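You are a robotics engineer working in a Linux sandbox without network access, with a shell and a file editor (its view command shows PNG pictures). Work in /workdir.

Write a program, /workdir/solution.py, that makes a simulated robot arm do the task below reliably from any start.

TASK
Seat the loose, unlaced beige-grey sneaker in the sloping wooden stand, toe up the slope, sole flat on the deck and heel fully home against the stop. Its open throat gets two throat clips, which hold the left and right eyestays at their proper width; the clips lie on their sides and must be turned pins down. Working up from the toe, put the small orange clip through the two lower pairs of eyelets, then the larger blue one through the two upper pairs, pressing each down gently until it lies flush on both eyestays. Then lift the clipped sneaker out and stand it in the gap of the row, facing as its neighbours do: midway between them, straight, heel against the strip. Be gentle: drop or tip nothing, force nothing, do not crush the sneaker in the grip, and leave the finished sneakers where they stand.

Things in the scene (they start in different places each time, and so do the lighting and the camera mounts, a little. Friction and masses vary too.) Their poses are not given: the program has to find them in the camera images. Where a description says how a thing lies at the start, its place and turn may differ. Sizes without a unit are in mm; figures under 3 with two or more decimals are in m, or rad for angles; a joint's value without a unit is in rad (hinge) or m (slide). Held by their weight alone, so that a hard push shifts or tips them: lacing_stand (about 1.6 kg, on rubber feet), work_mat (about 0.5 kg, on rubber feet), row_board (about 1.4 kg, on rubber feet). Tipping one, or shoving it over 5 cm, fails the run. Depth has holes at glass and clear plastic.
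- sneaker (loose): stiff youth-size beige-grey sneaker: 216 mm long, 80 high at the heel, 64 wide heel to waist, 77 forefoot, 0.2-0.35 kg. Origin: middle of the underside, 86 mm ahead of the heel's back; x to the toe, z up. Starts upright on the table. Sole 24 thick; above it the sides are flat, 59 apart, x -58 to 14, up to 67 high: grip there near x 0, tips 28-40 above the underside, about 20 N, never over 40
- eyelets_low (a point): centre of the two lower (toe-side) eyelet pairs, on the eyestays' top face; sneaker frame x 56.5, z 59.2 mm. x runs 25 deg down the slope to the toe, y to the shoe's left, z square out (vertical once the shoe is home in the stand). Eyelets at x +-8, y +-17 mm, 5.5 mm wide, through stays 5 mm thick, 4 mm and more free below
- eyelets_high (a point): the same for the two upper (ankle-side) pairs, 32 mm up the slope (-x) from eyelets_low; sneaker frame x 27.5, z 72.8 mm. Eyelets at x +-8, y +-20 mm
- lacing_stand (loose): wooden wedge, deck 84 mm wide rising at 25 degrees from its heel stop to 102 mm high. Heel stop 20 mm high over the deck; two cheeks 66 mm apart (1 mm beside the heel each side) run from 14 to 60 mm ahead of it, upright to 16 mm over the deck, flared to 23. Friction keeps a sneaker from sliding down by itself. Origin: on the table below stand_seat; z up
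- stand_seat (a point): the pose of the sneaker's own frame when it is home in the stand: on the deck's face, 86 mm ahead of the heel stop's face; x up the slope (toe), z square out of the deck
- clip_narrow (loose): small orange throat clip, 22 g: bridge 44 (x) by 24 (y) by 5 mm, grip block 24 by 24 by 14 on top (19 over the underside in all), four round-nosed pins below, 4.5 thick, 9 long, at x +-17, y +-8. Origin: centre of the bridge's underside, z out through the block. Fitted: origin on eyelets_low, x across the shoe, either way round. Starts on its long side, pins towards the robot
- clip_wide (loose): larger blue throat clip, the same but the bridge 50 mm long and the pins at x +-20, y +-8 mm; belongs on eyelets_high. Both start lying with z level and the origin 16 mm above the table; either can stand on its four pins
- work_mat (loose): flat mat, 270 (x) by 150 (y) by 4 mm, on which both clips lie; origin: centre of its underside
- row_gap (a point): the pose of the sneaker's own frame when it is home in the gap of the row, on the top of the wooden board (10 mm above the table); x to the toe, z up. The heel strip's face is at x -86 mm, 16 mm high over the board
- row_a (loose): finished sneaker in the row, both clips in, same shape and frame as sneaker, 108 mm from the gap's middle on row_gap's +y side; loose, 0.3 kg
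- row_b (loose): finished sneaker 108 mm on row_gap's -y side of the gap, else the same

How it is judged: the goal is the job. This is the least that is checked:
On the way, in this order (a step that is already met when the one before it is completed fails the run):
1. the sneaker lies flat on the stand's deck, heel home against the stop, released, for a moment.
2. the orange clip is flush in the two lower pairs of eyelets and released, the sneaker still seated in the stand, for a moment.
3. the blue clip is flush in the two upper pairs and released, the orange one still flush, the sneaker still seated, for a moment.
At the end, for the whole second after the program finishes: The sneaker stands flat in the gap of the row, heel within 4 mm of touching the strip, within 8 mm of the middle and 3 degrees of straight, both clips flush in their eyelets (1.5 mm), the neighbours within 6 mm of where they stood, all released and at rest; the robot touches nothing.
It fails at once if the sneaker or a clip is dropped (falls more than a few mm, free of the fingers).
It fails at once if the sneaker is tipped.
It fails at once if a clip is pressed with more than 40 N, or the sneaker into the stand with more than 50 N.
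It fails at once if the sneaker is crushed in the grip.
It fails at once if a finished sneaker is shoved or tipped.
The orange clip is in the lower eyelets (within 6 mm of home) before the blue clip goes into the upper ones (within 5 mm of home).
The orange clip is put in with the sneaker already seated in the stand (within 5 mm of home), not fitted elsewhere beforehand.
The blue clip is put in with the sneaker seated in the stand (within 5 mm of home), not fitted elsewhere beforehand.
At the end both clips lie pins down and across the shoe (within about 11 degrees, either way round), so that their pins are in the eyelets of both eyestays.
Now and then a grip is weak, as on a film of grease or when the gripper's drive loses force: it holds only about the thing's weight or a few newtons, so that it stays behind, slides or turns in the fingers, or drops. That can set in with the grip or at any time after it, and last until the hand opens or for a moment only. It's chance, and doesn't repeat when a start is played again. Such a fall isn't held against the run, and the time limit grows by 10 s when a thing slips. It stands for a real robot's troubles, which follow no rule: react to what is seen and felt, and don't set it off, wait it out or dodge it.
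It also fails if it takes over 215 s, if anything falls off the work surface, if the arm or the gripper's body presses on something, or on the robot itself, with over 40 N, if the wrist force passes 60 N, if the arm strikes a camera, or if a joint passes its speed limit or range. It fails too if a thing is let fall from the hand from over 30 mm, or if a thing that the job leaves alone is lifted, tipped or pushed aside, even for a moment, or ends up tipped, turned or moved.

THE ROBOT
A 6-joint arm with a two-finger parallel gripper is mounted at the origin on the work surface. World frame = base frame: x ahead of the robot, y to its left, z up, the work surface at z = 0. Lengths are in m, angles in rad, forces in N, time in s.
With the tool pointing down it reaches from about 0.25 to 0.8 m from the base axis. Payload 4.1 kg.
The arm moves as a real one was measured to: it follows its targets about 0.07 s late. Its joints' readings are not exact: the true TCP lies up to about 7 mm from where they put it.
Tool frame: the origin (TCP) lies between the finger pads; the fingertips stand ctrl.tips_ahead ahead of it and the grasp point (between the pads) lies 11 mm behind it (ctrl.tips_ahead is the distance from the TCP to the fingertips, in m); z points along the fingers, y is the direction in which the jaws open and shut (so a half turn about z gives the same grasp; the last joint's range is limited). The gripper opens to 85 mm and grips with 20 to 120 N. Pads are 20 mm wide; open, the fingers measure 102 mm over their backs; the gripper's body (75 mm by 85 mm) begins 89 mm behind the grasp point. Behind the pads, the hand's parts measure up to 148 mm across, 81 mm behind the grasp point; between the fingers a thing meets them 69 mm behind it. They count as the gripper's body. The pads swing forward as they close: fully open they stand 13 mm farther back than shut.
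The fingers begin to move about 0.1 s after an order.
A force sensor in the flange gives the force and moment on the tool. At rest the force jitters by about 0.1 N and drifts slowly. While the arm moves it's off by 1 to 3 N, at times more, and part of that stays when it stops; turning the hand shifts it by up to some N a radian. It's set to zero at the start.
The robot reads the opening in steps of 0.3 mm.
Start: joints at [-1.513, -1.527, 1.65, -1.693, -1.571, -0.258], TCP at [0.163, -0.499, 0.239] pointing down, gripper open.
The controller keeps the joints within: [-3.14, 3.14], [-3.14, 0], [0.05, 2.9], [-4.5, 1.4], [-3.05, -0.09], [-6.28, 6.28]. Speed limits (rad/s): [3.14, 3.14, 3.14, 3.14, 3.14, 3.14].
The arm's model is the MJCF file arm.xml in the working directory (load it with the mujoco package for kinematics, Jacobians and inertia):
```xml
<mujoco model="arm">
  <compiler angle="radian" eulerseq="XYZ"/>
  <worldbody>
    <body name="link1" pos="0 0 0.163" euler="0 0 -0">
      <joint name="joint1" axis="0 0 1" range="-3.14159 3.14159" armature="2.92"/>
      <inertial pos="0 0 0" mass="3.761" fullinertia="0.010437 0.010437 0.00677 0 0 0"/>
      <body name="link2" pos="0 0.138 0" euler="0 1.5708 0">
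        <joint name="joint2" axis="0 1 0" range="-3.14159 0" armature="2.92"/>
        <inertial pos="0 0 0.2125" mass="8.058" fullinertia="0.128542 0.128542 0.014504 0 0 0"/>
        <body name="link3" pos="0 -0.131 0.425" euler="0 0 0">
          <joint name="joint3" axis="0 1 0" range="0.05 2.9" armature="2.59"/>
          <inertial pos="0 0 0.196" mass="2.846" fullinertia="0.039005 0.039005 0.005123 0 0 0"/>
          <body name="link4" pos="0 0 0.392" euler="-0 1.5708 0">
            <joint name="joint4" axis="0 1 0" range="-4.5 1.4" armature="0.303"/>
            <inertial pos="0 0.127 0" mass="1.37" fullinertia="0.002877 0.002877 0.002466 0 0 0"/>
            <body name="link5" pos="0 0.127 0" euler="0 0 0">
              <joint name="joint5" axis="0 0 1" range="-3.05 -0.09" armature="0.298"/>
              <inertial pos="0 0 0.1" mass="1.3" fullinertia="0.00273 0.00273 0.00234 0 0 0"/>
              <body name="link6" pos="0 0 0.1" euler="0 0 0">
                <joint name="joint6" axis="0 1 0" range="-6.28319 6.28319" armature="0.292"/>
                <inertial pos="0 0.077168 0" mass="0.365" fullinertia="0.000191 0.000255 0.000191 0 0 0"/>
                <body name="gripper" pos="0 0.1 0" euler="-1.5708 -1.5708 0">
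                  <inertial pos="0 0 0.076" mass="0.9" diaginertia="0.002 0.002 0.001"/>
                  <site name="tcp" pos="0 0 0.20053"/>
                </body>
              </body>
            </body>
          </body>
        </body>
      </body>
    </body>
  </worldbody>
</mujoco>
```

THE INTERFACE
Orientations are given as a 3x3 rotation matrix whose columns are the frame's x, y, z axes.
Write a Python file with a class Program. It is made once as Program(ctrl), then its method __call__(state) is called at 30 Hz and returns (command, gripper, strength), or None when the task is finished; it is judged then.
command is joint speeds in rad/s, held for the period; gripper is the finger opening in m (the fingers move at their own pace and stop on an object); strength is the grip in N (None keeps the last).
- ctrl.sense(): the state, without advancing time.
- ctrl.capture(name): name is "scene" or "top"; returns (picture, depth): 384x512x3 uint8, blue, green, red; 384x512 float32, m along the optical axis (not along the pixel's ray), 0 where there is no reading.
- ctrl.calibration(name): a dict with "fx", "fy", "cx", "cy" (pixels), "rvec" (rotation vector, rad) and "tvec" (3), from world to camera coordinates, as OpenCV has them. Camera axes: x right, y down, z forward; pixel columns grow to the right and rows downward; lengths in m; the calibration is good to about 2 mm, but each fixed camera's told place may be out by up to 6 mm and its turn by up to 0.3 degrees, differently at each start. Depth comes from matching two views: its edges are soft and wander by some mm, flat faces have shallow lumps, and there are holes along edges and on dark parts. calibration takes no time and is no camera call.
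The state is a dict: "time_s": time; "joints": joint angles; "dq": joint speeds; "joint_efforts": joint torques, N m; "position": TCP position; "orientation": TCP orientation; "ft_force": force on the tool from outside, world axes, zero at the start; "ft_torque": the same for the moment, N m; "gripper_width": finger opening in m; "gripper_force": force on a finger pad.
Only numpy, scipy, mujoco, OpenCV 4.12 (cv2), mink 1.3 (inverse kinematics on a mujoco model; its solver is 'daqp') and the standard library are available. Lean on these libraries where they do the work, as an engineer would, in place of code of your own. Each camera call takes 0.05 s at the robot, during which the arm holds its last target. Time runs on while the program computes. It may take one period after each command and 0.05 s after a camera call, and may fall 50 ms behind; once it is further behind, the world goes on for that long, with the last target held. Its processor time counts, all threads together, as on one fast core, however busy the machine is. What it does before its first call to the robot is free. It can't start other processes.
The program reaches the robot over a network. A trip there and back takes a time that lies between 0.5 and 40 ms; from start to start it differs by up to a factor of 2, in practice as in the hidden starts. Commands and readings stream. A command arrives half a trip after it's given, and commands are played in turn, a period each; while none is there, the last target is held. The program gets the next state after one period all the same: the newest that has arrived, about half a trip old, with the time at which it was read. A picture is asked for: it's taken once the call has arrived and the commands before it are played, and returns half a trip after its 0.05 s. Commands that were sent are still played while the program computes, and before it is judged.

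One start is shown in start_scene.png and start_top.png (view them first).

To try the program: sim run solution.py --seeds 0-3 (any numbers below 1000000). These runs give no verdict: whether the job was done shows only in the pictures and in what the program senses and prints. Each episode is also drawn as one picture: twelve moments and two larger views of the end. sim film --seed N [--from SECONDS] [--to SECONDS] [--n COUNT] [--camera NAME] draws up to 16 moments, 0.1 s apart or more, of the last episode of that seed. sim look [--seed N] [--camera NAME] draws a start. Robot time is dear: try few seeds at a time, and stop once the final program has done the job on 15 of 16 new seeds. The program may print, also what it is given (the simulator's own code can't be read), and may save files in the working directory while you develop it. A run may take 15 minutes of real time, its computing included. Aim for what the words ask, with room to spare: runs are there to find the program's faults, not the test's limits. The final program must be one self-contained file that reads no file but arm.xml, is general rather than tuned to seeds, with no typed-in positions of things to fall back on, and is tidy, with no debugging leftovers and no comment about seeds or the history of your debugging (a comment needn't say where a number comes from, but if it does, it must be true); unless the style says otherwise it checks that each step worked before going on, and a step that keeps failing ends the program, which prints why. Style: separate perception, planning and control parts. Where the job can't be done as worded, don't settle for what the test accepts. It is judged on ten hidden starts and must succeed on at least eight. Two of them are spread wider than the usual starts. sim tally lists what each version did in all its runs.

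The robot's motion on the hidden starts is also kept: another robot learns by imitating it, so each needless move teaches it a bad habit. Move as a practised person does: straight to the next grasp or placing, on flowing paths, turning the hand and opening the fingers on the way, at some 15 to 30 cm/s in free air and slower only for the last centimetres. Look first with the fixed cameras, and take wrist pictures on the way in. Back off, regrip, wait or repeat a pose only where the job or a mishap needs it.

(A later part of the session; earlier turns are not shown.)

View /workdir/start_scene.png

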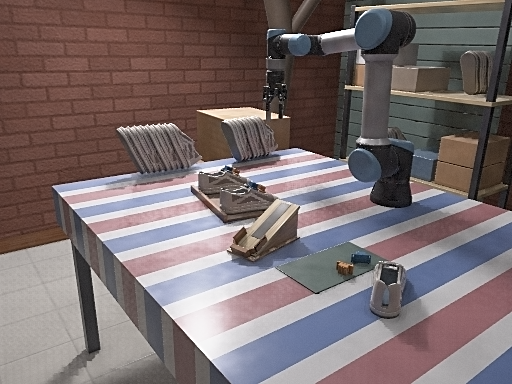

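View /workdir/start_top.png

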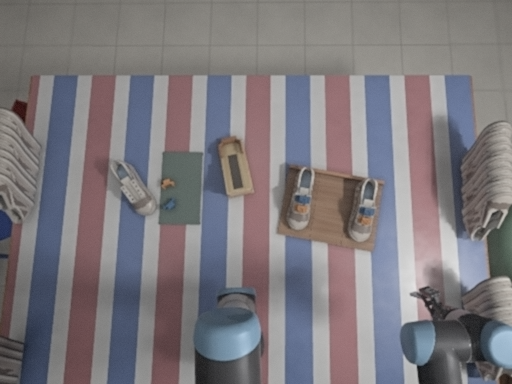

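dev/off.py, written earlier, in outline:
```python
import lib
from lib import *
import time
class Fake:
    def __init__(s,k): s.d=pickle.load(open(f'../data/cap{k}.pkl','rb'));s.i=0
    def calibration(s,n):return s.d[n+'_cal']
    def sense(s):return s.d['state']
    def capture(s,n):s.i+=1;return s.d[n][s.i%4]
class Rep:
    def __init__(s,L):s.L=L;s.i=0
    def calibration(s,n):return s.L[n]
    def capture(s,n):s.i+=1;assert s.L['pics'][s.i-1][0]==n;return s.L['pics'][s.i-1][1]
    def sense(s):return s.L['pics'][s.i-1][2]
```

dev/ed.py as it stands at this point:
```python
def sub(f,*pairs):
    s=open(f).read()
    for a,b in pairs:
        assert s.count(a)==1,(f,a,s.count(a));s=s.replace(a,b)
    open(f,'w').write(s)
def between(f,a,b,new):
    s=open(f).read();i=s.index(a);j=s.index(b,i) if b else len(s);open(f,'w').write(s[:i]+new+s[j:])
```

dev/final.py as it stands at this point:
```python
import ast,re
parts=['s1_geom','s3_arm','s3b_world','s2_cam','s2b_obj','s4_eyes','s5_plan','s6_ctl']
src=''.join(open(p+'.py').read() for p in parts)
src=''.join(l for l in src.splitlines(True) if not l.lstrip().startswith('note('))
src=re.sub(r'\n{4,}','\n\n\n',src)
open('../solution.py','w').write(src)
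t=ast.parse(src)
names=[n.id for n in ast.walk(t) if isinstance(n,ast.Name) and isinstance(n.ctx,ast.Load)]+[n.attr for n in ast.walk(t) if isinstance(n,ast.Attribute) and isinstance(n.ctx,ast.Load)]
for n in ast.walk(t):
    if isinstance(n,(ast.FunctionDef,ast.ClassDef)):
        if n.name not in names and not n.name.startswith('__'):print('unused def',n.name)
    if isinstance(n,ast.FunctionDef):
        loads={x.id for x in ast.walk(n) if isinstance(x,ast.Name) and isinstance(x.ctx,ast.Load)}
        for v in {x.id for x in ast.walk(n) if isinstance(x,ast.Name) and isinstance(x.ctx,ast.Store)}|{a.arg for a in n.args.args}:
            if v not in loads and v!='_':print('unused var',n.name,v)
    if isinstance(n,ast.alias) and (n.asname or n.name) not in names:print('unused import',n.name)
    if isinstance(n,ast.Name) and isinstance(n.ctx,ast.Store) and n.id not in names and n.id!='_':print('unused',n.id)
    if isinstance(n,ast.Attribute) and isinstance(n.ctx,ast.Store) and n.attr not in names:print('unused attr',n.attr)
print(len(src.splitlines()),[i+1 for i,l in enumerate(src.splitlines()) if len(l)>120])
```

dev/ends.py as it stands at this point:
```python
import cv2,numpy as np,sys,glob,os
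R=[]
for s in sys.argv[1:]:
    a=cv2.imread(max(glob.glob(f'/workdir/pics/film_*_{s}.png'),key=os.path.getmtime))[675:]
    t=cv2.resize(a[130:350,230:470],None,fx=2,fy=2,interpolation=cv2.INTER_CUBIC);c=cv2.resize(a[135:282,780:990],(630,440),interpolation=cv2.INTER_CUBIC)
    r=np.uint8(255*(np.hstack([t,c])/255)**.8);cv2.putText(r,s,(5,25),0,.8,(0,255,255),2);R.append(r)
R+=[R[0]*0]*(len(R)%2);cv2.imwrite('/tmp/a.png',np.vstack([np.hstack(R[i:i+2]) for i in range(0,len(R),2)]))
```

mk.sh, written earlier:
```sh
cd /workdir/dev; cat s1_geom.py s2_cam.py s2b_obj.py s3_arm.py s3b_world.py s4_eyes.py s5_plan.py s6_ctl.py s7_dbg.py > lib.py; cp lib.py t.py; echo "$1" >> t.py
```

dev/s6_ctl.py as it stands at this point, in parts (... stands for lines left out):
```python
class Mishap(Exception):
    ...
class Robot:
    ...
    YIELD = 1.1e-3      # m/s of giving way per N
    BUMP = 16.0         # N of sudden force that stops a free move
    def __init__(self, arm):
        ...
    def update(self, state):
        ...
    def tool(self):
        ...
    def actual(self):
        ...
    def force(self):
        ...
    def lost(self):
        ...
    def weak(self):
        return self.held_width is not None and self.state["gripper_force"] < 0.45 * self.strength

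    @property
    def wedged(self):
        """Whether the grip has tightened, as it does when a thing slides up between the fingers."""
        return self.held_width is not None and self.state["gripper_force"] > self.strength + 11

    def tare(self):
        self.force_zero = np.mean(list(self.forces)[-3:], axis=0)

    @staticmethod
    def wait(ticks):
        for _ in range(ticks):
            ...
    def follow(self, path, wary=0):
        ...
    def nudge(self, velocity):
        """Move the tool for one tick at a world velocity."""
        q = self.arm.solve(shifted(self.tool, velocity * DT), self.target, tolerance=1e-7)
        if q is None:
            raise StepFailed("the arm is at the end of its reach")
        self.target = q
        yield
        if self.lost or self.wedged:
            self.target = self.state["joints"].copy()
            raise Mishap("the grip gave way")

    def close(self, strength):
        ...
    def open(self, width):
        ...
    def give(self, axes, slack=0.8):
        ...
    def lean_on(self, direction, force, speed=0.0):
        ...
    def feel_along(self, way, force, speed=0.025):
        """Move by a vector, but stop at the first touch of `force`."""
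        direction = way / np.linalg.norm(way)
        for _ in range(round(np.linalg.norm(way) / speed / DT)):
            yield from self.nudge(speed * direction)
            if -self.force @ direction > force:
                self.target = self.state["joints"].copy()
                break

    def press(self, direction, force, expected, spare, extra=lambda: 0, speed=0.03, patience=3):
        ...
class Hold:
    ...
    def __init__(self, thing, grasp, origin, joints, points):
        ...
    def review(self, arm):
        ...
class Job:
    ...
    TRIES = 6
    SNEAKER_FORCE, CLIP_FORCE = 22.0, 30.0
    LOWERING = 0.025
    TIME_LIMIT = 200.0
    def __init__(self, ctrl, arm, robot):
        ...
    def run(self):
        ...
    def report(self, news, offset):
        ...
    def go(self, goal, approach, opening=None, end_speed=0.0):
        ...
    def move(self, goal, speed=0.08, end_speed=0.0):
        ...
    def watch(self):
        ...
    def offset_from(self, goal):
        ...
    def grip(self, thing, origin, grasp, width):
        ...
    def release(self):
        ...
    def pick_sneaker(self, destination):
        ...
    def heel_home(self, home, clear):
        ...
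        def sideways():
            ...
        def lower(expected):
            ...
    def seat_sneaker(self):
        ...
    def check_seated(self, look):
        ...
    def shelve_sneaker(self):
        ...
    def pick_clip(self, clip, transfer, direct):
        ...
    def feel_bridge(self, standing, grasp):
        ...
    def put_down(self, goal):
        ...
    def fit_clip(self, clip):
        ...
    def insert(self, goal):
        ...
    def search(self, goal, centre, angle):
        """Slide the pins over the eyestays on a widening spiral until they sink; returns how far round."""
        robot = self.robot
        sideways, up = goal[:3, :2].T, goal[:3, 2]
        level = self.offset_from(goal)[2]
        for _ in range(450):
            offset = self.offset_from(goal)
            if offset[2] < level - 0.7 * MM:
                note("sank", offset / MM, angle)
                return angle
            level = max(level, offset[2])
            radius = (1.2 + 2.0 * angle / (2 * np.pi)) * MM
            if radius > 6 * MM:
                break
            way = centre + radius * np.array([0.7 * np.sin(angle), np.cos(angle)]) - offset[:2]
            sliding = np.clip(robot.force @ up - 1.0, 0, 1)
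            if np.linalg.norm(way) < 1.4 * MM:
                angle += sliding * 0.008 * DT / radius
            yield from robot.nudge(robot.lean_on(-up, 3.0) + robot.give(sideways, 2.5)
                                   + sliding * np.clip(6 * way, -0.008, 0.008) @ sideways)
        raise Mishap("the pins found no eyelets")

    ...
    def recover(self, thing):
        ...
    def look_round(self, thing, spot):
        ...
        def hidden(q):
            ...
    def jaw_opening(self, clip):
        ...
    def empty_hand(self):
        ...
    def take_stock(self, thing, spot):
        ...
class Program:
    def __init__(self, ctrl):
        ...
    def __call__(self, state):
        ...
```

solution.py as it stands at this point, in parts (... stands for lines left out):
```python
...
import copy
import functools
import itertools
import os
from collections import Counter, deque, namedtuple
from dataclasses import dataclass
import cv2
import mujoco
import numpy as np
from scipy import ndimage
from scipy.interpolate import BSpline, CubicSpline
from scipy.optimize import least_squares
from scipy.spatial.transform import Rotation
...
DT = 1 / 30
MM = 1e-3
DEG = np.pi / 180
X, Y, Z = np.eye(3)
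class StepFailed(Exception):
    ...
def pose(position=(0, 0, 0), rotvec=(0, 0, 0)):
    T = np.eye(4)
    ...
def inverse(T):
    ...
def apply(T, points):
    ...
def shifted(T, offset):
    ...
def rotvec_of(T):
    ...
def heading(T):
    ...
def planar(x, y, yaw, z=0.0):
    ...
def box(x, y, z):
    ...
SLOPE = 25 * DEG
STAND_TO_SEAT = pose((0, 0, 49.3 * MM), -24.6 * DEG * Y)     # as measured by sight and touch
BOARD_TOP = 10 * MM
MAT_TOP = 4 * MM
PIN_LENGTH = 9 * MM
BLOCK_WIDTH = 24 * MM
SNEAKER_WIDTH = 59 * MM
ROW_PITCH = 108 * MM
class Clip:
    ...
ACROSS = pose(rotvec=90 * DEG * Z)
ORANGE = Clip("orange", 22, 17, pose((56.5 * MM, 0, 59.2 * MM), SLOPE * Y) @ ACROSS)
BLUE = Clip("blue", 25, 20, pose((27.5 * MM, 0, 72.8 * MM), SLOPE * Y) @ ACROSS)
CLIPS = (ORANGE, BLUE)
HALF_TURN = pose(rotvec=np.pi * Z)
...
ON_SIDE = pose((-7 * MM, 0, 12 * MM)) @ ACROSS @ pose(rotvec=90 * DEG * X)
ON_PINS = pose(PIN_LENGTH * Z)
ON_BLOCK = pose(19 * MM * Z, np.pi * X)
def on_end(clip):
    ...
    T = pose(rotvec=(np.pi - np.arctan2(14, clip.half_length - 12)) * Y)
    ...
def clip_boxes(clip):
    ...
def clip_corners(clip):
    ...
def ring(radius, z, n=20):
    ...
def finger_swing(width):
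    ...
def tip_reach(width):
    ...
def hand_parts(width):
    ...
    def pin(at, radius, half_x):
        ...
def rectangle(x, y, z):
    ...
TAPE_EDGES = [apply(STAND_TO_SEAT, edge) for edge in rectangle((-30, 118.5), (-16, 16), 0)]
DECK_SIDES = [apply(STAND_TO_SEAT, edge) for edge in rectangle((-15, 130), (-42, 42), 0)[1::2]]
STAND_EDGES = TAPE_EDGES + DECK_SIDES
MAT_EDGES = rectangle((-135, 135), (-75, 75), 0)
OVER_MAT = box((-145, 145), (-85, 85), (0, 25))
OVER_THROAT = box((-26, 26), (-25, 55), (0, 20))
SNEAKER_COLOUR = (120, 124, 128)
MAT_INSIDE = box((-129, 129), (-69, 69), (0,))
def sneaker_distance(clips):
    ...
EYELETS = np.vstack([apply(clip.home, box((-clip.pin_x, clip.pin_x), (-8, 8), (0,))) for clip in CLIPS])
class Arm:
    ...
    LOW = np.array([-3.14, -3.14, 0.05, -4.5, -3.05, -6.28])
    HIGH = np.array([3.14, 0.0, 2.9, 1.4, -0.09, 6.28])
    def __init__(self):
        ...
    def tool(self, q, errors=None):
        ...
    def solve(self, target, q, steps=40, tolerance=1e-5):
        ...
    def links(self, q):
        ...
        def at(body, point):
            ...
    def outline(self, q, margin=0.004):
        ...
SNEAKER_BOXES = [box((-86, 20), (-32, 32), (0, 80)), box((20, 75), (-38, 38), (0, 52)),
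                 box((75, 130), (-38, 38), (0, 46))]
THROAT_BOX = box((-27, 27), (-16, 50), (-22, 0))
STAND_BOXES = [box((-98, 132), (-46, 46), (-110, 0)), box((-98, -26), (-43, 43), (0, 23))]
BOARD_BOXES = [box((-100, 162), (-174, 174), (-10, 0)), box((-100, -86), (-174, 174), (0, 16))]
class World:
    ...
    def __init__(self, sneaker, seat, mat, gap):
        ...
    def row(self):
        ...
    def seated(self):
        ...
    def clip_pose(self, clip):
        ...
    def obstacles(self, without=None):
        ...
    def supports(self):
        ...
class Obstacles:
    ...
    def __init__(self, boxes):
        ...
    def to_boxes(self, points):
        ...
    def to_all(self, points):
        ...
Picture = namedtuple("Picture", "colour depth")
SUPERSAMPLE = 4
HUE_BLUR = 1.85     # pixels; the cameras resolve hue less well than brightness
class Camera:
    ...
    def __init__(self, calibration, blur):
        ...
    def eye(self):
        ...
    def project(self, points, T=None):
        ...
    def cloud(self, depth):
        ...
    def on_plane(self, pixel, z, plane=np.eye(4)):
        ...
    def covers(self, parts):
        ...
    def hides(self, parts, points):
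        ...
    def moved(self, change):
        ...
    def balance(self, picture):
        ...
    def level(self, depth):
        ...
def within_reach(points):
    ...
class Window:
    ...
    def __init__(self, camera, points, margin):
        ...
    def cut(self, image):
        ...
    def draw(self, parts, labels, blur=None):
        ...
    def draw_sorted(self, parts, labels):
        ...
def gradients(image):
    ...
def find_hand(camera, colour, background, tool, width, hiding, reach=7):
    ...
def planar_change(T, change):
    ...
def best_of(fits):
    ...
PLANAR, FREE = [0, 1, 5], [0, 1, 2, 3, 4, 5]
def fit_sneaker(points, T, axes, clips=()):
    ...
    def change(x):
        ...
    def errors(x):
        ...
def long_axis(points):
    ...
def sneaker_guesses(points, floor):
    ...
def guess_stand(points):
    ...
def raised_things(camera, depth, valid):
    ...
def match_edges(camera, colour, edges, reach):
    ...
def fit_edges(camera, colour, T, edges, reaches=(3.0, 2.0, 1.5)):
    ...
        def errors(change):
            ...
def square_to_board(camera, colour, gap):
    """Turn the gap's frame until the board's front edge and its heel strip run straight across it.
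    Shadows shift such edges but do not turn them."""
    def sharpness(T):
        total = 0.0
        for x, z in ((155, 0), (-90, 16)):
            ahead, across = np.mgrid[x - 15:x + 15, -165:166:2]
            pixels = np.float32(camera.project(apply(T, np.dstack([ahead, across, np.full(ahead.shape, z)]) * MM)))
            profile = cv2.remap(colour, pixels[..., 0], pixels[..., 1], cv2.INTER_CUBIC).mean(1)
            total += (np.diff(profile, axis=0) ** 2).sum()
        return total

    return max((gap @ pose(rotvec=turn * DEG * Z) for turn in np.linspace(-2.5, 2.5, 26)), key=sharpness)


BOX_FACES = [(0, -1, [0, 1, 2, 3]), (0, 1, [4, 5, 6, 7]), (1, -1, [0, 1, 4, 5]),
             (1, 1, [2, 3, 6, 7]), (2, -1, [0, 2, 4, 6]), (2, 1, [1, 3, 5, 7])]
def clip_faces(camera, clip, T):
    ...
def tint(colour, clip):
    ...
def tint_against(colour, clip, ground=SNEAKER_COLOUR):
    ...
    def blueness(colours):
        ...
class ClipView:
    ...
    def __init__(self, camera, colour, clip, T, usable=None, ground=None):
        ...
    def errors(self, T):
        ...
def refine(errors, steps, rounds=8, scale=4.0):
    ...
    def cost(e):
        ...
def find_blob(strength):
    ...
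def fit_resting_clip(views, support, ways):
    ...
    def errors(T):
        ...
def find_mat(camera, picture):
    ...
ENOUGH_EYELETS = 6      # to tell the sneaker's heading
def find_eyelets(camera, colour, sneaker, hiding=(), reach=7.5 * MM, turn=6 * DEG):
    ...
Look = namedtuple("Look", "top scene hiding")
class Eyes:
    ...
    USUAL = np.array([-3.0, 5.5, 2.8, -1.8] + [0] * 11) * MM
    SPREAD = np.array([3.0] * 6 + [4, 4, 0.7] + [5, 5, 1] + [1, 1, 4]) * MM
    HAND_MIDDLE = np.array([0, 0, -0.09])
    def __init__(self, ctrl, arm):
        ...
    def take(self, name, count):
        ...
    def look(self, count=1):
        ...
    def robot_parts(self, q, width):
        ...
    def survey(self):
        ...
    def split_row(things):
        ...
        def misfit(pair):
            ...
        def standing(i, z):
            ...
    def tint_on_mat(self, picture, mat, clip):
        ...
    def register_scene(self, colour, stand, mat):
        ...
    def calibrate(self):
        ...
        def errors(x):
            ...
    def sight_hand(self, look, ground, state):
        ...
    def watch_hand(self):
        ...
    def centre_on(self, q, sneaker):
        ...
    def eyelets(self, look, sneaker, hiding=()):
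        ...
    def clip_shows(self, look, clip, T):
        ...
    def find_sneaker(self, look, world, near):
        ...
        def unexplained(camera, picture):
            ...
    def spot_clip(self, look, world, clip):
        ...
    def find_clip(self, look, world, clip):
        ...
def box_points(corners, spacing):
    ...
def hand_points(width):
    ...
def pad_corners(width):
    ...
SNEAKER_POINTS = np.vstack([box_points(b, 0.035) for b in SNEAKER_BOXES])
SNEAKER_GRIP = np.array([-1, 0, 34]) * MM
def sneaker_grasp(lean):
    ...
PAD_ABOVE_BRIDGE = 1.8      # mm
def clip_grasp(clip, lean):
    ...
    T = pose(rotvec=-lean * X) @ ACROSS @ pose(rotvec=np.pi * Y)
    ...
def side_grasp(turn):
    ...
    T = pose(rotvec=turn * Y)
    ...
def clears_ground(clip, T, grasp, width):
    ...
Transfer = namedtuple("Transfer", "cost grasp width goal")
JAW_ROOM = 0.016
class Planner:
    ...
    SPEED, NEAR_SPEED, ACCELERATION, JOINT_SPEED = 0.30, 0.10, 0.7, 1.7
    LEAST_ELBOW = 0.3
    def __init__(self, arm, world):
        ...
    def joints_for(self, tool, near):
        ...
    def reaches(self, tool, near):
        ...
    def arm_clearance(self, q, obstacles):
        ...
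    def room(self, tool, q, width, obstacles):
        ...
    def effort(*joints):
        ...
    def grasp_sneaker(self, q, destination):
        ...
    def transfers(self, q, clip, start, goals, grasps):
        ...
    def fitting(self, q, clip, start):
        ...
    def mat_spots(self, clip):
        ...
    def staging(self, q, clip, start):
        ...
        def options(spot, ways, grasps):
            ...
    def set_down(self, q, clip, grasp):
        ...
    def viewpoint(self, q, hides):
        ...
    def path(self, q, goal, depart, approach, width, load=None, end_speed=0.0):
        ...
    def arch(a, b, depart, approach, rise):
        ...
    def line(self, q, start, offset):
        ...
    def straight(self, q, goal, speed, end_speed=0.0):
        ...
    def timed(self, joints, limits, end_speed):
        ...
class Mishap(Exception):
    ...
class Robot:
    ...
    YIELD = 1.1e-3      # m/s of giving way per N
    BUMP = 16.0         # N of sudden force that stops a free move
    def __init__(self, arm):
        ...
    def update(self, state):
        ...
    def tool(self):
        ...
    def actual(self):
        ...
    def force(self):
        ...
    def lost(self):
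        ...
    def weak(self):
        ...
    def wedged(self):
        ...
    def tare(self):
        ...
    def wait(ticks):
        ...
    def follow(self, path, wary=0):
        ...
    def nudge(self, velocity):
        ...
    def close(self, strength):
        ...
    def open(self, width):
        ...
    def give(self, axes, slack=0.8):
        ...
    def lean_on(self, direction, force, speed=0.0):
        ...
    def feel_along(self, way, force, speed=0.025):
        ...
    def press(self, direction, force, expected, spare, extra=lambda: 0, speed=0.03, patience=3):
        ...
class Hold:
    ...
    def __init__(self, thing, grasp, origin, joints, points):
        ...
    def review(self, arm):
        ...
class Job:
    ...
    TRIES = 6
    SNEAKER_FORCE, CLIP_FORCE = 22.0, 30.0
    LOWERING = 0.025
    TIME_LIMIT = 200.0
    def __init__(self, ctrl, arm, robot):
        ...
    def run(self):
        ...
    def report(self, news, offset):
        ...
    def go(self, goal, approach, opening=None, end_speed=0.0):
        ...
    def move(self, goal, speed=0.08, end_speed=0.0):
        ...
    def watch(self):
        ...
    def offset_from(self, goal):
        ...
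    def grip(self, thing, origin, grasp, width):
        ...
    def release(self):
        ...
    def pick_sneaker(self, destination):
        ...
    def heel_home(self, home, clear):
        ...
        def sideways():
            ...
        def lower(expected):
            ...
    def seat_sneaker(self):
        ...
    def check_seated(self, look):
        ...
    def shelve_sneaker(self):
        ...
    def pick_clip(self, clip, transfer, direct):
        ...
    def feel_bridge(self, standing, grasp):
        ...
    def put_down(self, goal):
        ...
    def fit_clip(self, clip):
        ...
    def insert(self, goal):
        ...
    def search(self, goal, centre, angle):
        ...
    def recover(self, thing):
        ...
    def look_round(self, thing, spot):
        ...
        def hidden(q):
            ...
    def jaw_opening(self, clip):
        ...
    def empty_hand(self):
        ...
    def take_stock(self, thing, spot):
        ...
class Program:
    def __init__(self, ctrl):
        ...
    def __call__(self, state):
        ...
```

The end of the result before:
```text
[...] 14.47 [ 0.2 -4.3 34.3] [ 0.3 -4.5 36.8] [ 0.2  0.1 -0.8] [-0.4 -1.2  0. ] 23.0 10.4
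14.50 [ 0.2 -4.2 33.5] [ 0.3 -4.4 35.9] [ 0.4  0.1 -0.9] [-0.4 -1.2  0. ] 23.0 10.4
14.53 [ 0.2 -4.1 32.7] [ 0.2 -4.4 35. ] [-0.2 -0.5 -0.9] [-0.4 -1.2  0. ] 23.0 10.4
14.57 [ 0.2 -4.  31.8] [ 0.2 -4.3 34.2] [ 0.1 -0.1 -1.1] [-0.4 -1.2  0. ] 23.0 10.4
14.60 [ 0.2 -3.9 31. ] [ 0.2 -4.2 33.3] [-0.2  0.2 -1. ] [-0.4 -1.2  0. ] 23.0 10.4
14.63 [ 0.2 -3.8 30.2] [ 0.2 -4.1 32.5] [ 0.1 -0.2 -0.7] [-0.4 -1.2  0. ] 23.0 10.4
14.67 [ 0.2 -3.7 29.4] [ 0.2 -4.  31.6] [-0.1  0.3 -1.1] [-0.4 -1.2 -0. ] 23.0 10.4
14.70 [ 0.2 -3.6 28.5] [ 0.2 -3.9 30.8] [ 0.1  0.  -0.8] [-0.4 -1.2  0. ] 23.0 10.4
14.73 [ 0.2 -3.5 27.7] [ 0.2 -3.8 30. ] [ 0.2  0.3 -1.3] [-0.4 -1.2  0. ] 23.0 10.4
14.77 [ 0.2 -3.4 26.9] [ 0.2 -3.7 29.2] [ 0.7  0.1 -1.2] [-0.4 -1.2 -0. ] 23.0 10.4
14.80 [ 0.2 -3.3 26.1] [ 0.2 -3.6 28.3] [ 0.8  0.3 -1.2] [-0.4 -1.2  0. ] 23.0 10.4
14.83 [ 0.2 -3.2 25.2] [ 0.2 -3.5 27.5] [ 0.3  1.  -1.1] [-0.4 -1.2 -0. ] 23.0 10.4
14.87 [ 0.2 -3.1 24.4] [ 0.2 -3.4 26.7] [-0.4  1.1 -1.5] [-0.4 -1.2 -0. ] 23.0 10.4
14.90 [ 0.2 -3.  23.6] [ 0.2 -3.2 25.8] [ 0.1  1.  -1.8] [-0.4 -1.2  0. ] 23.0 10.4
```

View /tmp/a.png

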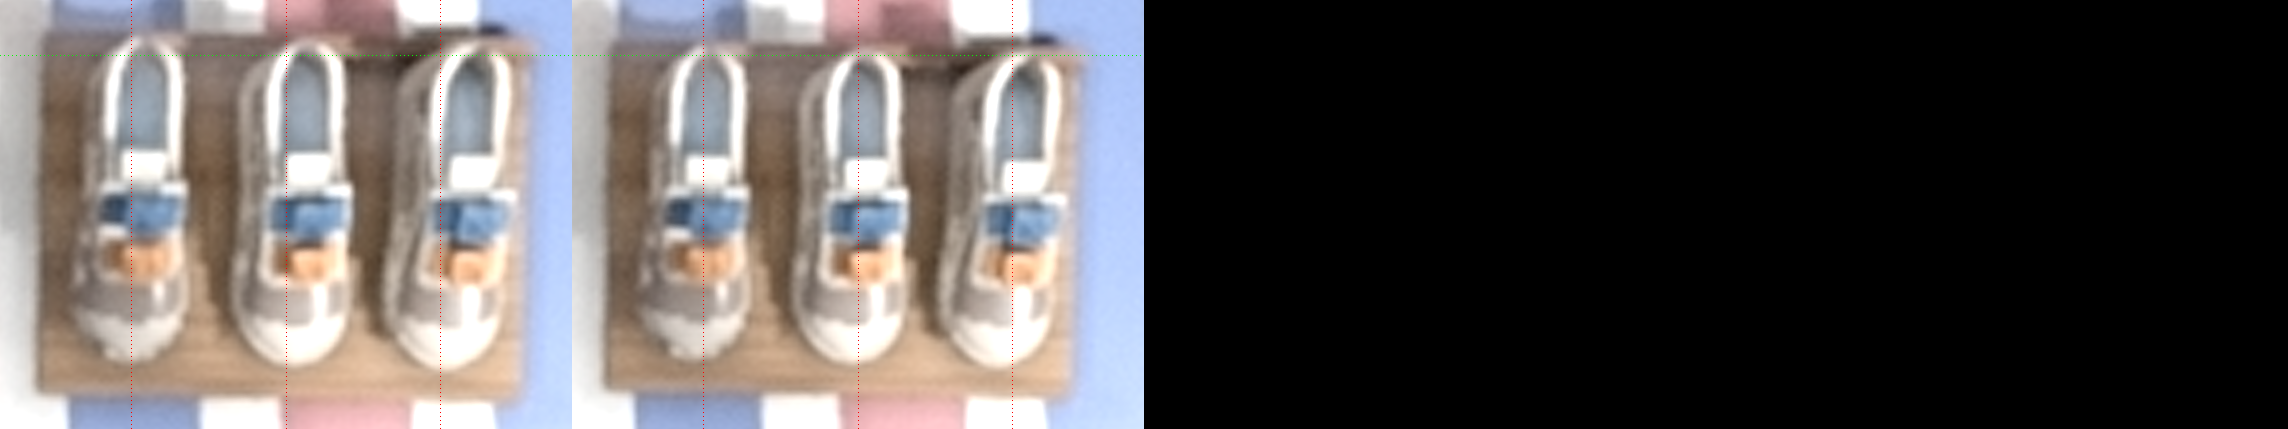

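```bash
cd /workdir/dev; cat > yw.py <<'E'
from off import *
lib.note=lambda *a:0
old=lib.square_to_board;G=[]
lib.square_to_board=lambda c,im,g:(G.append((c,im,g)),g)[1]
for k in list(range(73))+[-1]:
    f=Fake(k) if k>=0 else Rep(pickle.load(open('../data/run20.pkl','rb')));Eyes(f,Arm()).survey()
pickle.dump(G,open('/tmp/G.pkl','wb'))
E
python yw.py; cat > yw2.py <<'E'
from off import *
G=pickle.load(open('/tmp/G.pkl','rb'));ys=np.linspace(-2.5,2.5,26)
def cut(c,im,T,x,z,y=165,w=15):
    a,b=np.mgrid[x-w:x+w,-y:y+1:2];p=np.float32(c.project(apply(T,np.dstack([a,b,0*a+z])*MM)));return cv2.remap(im,p[...,0],p[...,1],cv2.INTER_CUBIC)
O=[]
for k,(c,im,g) in enumerate(G):
    S=[]
    for y in ys:
        T=g@pose(rotvec=y*DEG*Z);A,B=cut(c,im,T,155,0),cut(c,im,T,-90,16)
        f=lambda t:(np.diff(t.mean(1),axis=0)**2).sum()
        def h(t):
            m=np.linalg.norm(np.diff(t,axis=0),axis=2);m=m/(np.linalg.norm(m,axis=0)+10);return (m.mean(1)**2).sum()
        S.append([f(A),f(B),f(A)+f(B),h(A),h(B),h(A)+h(B)])
    v=versus(c,im,g@pose(ROW_PITCH*Y))[0]
    a,b=np.mgrid[-88:128:1.5,-34:35:1.5];z=np.interp(a,[-86,-50,-10,15,55,80,110,130],[75,66,72,88,70,48,36,24]);P=np.dstack([a,b,z])*MM
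    gr=np.log(im.mean(2)+10);gr=gr-cv2.GaussianBlur(gr,(0,0),3)
    def ct(T):uv=np.float32(c.project(apply(T,P)));return cv2.remap(gr,uv[...,0],uv[...,1],cv2.INTER_CUBIC).ravel()
    tw=[(ct(g@pose(rotvec=y*DEG*Z)@pose(ROW_PITCH*Y))*ct(g@pose(rotvec=y*DEG*Z)@pose(-ROW_PITCH*Y))).sum() for y in ys]
    O.append([*ys[np.argmax(S,0)],ys[np.argmax(tw)],0])
O=np.array(O);m=np.median(O[:,[0,1,3,4,6,7]],axis=1);np.set_printoptions(precision=2);E=O-m[:,None];print(E.mean(0),E.std(0),abs(E).max(0),sep='\n')
for k in np.where(abs(E[:,2])>.45)[0].tolist()+[40,73]:print(k,O[k])
E
python yw2.py
```

```text
[ 0.11  0.08  0.06 -0.    0.02  0.02 -0.04 -0.06]
[0.44 0.35 0.22 0.13 0.21 0.1  0.14 0.37]
[2.   1.6  0.9  0.5  1.25 0.3  0.4  0.9 ]
10 [ 0.1 -0.5 -0.5  0.1 -0.5 -0.1  0.1  0. ]
27 [1.5 0.9 1.3 0.7 0.7 0.7 0.7 0. ]
38 [-0.5 -1.1 -0.9  0.1 -0.5 -0.5 -0.3  0. ]
40 [-0.7  0.9  0.3 -0.7 -0.5 -0.7 -0.7  0. ]
73 [-0.1  1.3  0.7 -0.3  0.1 -0.1 -0.3  0. ]
40 [-0.7  0.9  0.3 -0.7 -0.5 -0.7 -0.7  0. ]
73 [-0.1  1.3  0.7 -0.3  0.1 -0.1 -0.3  0. ]
```

```bash
cd /workdir/dev; python - <<'E'
from ed import *
sub('s2b_obj.py',('''            profile = cv2.remap(colour, pixels[..., 0], pixels[..., 1], cv2.INTER_CUBIC).mean(1)
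            total += (np.diff(profile, axis=0) ** 2).sum()
''','''            band = cv2.remap(colour, pixels[..., 0], pixels[..., 1], cv2.INTER_CUBIC)
            edges = np.linalg.norm(np.diff(band, axis=0), axis=2)
            total += ((edges / (np.linalg.norm(edges, axis=0) + 10)).mean(1) ** 2).sum()
'''),('''    Shadows shift such edges but do not turn them."""''','''    Every stretch of an edge counts alike, so that no one strong shadow decides."""'''))
E
python final.py; sh mk.sh; cd ..; sim run solution.py --seeds 4001-4004 | grep -v drawn; python dev/ends.py 4001 4002 4003 4004
```

View /tmp/a.png

```text
unused def Program
1906 []
seed 4001: ran (34.66 s, 0.45 s of it while the program computed)
  peaks (forces smoothed over 0.04 s; joint_speed as a share of its limit): {'wrist_N': 6.91, 'joint_speed': 0.54}
  printed:
    10.9 s: the sneaker is seated, (1.1, 0.1, 0.1) mm from where expected
    18.2 s: the orange clip is in, (-0.2, -0.1, 2.0) mm from where expected
    25.3 s: the blue clip is in, (-0.1, -0.1, 0.9) mm from where expected
    32.3 s: the sneaker stands in the row, (-0.0, -0.2, -0.5) mm from where expected
seed 4002: ran (34.76 s, 0.32 s of it while the program computed)
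  peaks (forces smoothed over 0.04 s; joint_speed as a share of its limit): {'wrist_N': 9.9, 'joint_speed': 0.54}
  printed:
    10.9 s: the sneaker is seated, (0.7, -0.2, 0.7) mm from where expected
    18.7 s: the orange clip is in, (0.0, -2.0, 2.3) mm from where expected
    25.1 s: the blue clip is in, (0.1, -1.4, 2.9) mm from where expected
    32.4 s: the sneaker stands in the row, (0.0, -0.1, -0.2) mm from where expected
seed 4003: ran (39.72 s, 0.46 s of it while the program computed)
  peaks (forces smoothed over 0.04 s; joint_speed as a share of its limit): {'wrist_N': 18.16, 'joint_speed': 0.54}
  printed:
    10.6 s: the sneaker is seated, (0.2, 0.9, 0.2) mm from where expected
    17.8 s: the orange clip is in, (0.1, -0.6, 1.1) mm from where expected
    25.1 s: the blue clip is in, (0.1, -0.5, 1.1) mm from where expected
    While standing the sneaker in the row: the grip gave way
    While putting it down: the grip gave way
    37.3 s: the sneaker stands in the row, (1.7, -0.1, -0.1) mm from where expected
seed 4004: ran (34.61 s, 0.37 s of it while the program computed)
  peaks (forces smoothed over 0.04 s; joint_speed as a share of its limit): {'wrist_N': 7.69, 'joint_speed': 0.54}
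  printed:
    11.4 s: the sneaker is seated, (0.3, -0.6, 0.7) mm from where expected
    18.6 s: the orange clip is in, (-0.3, -0.0, 4.5) mm from where expected
    25.6 s: the blue clip is in, (-0.2, -0.7, 1.2) mm from where expected
    32.2 s: the sneaker stands in the row, (0.4, -0.0, -0.2) mm from where expected
4 run
```

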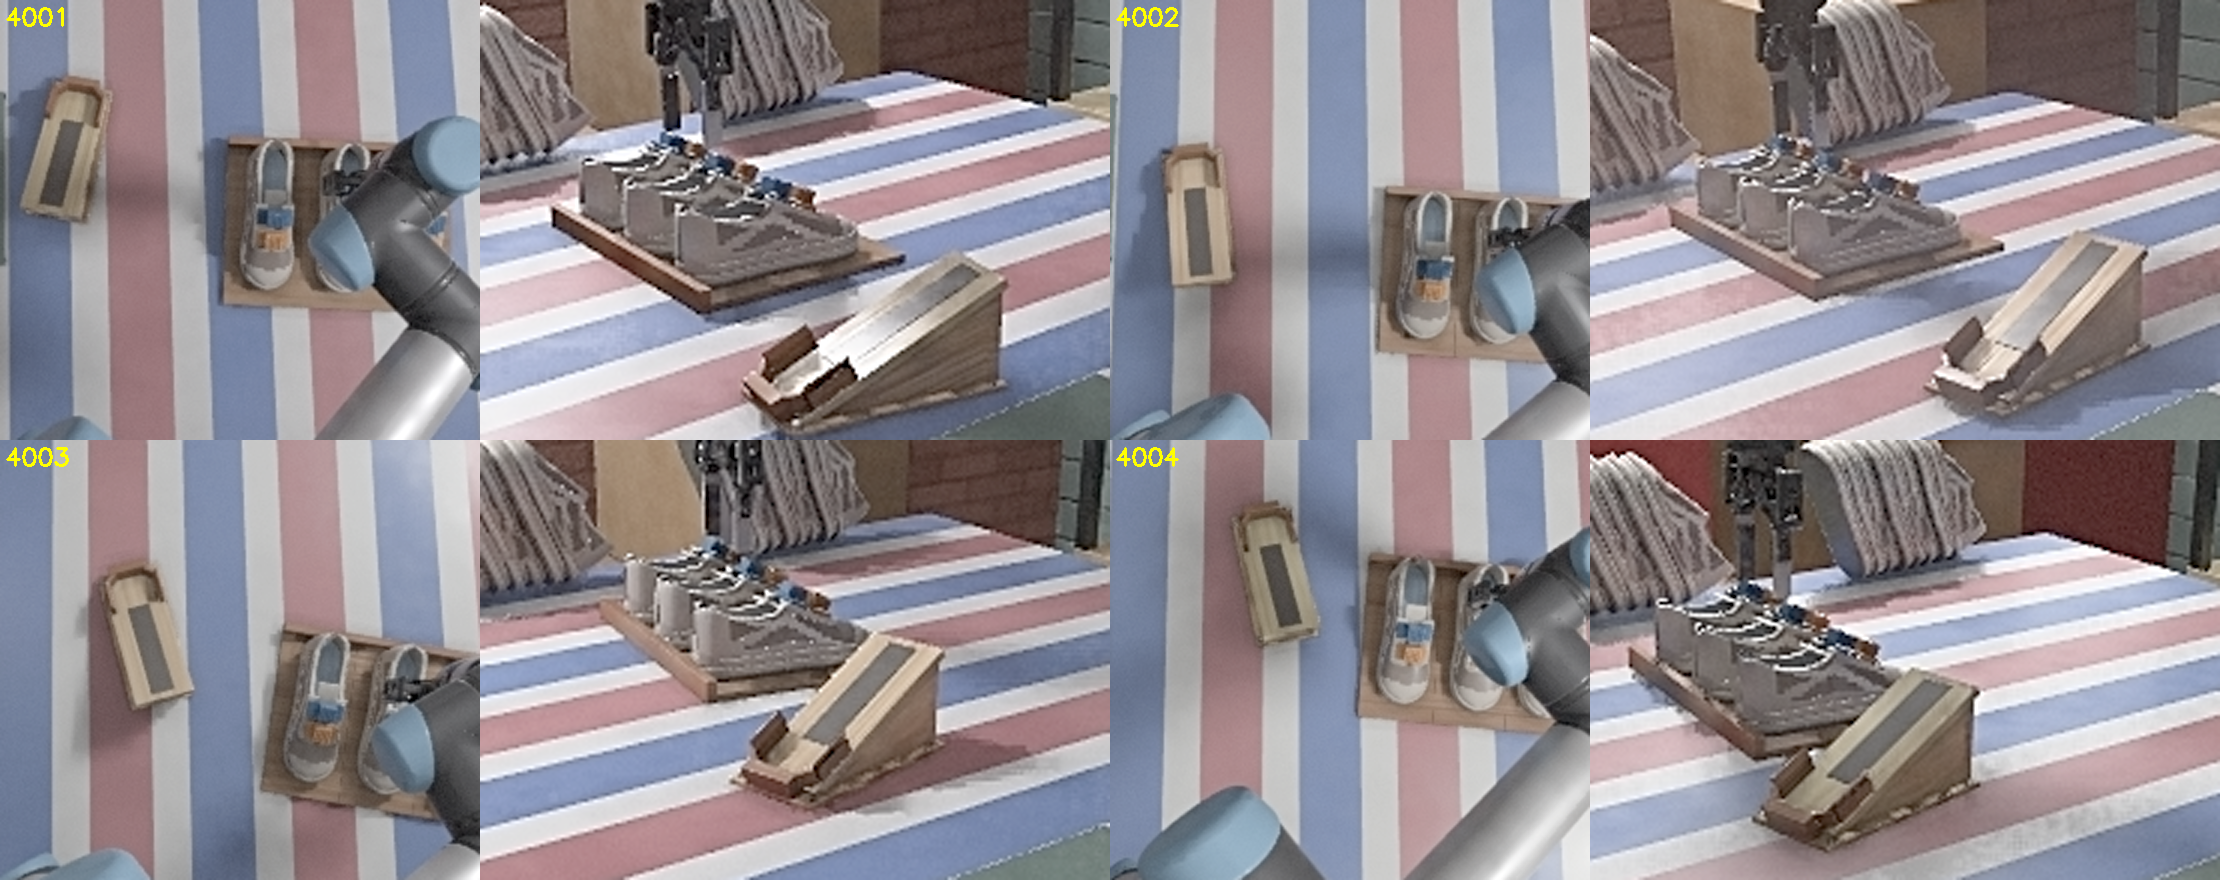

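```bash
cd /workdir; sim tally | tail -1; sim film --seed 4004 --from 18.3 --to 19.8 --n 4 --camera scene; cp $(ls -t pics/part_*4004.png | head -1) /tmp/p.png; cd dev; sh mk.sh '
_fit = Job.fit_clip
def fit(self, c):
    yield from _fit(self, c)
    raise StepFailed("enough")
Job.fit_clip = fit'; cd ..; sim run dev/t.py --seeds 4004;  python -c "
import cv2,numpy as np
a=cv2.imread('/tmp/p.png');H,W=450,600
T=[a[j*H:(j+1)*H,i*W:(i+1)*W][170:260,255:345] for j in range(2) for i in range(2)]
cv2.imwrite('/tmp/a.png',np.uint8(255*(cv2.resize(np.hstack(T),None,fx=5.5,fy=5.5,interpolation=cv2.INTER_CUBIC)/255)**.7))"
```

View /tmp/a.png

```text
version 20, solution.py as it stands: 4 runs, on seeds 4001-4004; peak wrist force 18 N, highest fall 3 mm, largest shift of a thing to be left alone 0 mm
picture: /workdir/pics/part_1_4004.png
seed 4004: ran (20.37 s, 0.36 s of it while the program computed)
  peaks (forces smoothed over 0.04 s; joint_speed as a share of its limit): {'wrist_N': 6.43, 'joint_speed': 0.54}
  printed:
    0.00   clipfit [66, 439]
    0.00   clipfit [19, 251]
    5.45 width 57.9 26.4
    8.48   calib tsts
    8.48   inhand [ 1.3 -0.7  0.1]
    8.48 held [-0.8  0.2  0.4] [-0.  0. -0.]
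    8.92 down [ 8.1 -0.  25.2]
    10.28 deck [ 8.3 -0.4  0.1] [1.  1.2 6.7]
    10.95 stop [ 0.3 -0.6  0.7] [-4.7  0.1  6.2]
    11.15 release [ 0.4 -0.6  0.6] [-2.1 -0.3  4. ]
    11.42 seated [ 0.2 -0.4 -0.1] [-0.  0. -0.] 4
    11.4 s: the sneaker is seated, (0.4, -0.6, 0.6) mm from where expected
    11.42 plan 55 [-0.6 -0.1 -0.8] [-0.8 -0.2 -0.6]
    13.87   calib tststs
    13.87 seated [ 0.7 -0.3 -0.3] [-0.5  0.  -1.1] 8
    14.87 width 21.4 30.8
    18.87 stall [-0.1 -1.1  0.9] [-0.3  0.6  4.8]
    18.9 s: the orange clip is in, (-0.1, -1.1, 0.9) mm from where expected
    Stopped: enough
    saved 21
seed 4004 drawn, picture: /workdir/pics/film_114_4004.png
1 run
```

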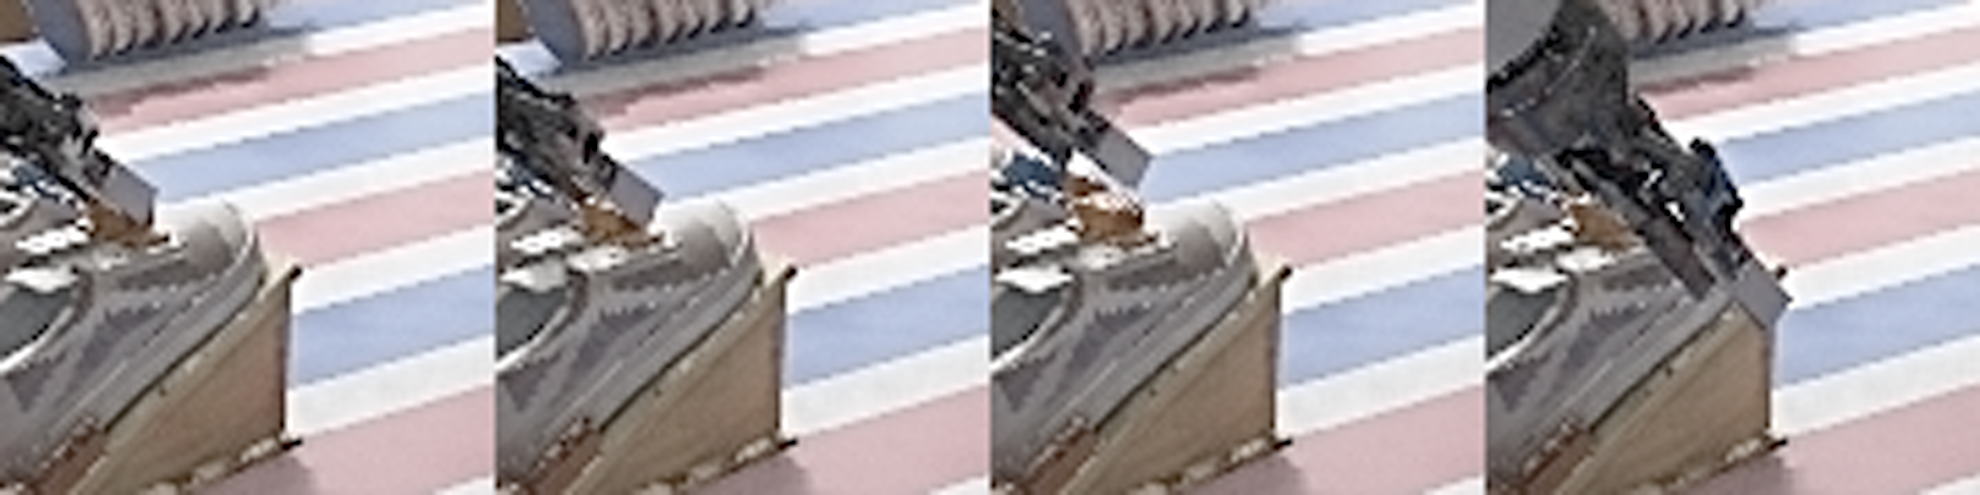

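```bash
cd /workdir/dev; python - <<'E'
from lib import *
L=pickle.load(open('../data/run18.pkl','rb'))
for a,b in((22.35,26.05),(33.2,42.4)):
    F=np.array([t['ft_force']-t['zero'] for t in L['ticks'] if a<t['time_s']<b]);l=np.linalg.norm(F[:,:2],axis=1);print(l[::4],F[::4,2],l.max(),sep='\n')
E
```

```text
[0.6 1.3 0.2 0.1 0.8 0.8 0.5 0.9 1.6 2.  1.3 1.1 1.3 1.5 1.3 0.8 1.1 0.9 1.1 1.  0.7 1.  1.3 1.2 0.7 0.6 0.7 0.5]
[4.8 4.  3.7 3.7 3.4 3.5 2.7 1.7 2.2 3.2 3.7 3.6 3.  3.  3.6 3.2 3.7 3.1 3.2 2.9 2.8 2.7 2.7 2.8 3.2 2.2 1.5 0.2]
2.0072004370209275
[0.3 1.1 0.7 0.9 1.2 0.8 0.5 0.5 0.9 1.1 1.5 1.1 1.1 0.6 0.1 0.6 1.2 0.8 0.6 0.2 0.7 1.  1.1 1.  0.6 0.9 0.6 0.8 0.9 1.1 1.4 1.4 1.2 0.8 0.7 0.9 0.8 1.1 2.3 2.5 2.5 2.2 1.8 0.8 0.9 0.7 0.8 1.3 3.8
 5.7 6.5 6.7 6.8 7.3 7.3 7.4 7.1 7.4 7.  7.3 0.4 0.4 0.2 0.1 1.2 0.5 0.4 0.3 0.7]
[4.9 3.5 3.7 3.6 3.1 3.2 2.9 3.4 3.  3.  3.2 2.7 2.6 2.4 2.6 3.2 3.5 3.4 3.6 3.2 3.  2.9 3.1 3.1 3.2 3.1 3.1 3.  2.9 3.1 2.8 2.3 2.8 3.3 2.9 3.2 2.7 2.2 1.7 2.1 2.6 2.1 1.6 4.9 4.7 4.7 4.9 4.5 4.9
 5.6 5.9 5.3 5.6 5.6 5.9 5.8 5.8 6.2 6.3 6.2 0.6 0.6 0.6 0.6 6.3 5.4 5.1 5.1 4.9]
7.455971910920081
```

```bash
cd /workdir/dev; python - <<'E'
from ed import *
s=open('s6_ctl.py').read().replace('''                self.target = self.state["joints"].copy()
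''','''                self.relax()
''').replace('''            self.target = self.state["joints"].copy()
''','''            self.relax()
''');open('s6_ctl.py','w').write(s)
sub('s6_ctl.py',('''    def tare(self):''','''    def relax(self):
        """Stop pushing: stay where the arm is."""
        self.target = self.state["joints"].copy()

    def tare(self):'''),
('''            level = max(level, offset[2])
''','''            if np.linalg.norm(sideways @ robot.force) > 4.5:
                robot.relax()
                raise Mishap("the pins are caught, but the clip is not down")
            level = max(level, offset[2])
'''))
E
grep -n "relax" s6_ctl.py; python final.py; sh mk.sh '
_grip = Job.grip
WRONG = {ORANGE: pose((0, 0, -.005))}
def grip(self, thing, *a):
    yield from _grip(self, thing, *a)
    if thing in WRONG: self.hold.grasp = WRONG.pop(thing) @ self.hold.grasp
Job.grip = grip'
cd ..; sim run dev/t.py --seeds 4005
```

```text
60:    def relax(self):
94:            self.relax()
135:                self.relax()
469:                robot.relax()
unused def Program
1913 []
seed 4005: ran (36.24 s, 0.52 s of it while the program computed)
  peaks (forces smoothed over 0.04 s; joint_speed as a share of its limit): {'wrist_N': 8.83, 'joint_speed': 0.54}
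  printed:
    0.00   clipfit [37, 407]
    0.00   clipfit [68, 191]
    5.22 width 57.9 26.7
    7.62   calib ts
    7.62   inhand [ 1.6  0.8 -0. ]
    7.62 held [ 0.3  0.5 -0.1] [0.2 0.  0.5]
    8.06 down [ 8.1 -0.2 25. ]
    9.32 deck [ 8.  -0.4  0.1] [1.9 0.4 8. ]
    9.99 stop [ 0.2 -0.3  0.5] [-4.4  0.1  6.7]
    10.19 release [ 0.4 -0.3  0.5] [-2.  -0.5  3.9]
    10.46 seated [ 0.7  0.4 -0.3] [0.2 0.  0.5] 8
    10.5 s: the sneaker is seated, (0.4, -0.3, 0.5) mm from where expected
    10.46 plan 50 [-0.6  0.3 -0.8] [-0.8 -0.  -0.6]
    12.68   calib tsts
    13.64 width 21.4 31.0
    17.18 stall [ 0.  -0.1  3.4] [-0.2 -0.2  5.4]
    17.2 s: the orange clip is in, (0.0, -0.1, 3.4) mm from where expected
    17.38 plan 40 [-0.2  0.7 -0.6] [-0.6 -0.  -0.8]
    19.47   calib tststs
    19.47 shows None
    20.43 width 21.4 31.5
    24.97 stall [ 0.  -0.6  1.9] [-0.8  0.3  5. ]
    25.0 s: the blue clip is in, (0.0, -0.6, 1.9) mm from where expected
    26.90 width 57.9 24.8
    29.50 down [ 9.3 -0.3 24.7]
    30.77 deck [ 9. -0. -0.] [0.3 1.  7.3]
    31.77 stop [-2.  -0.1  0.1] [-6.6  1.8  3.4]
    31.97 release [-1.9 -0.1  0.1] [-3.7  0.5  3.2]
    31.97 yaw [-0.  -0.1 -0. ]
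    32.0 s: the sneaker stands in the row, (-1.9, -0.1, 0.1) mm from where expected
    33.07 DONE
    34.73 END [ 0.3  1.5 -0.4] [-0.1  2.1  0. ]
    saved 22
seed 4005 drawn, picture: /workdir/pics/film_115_4005.png
1 run
```

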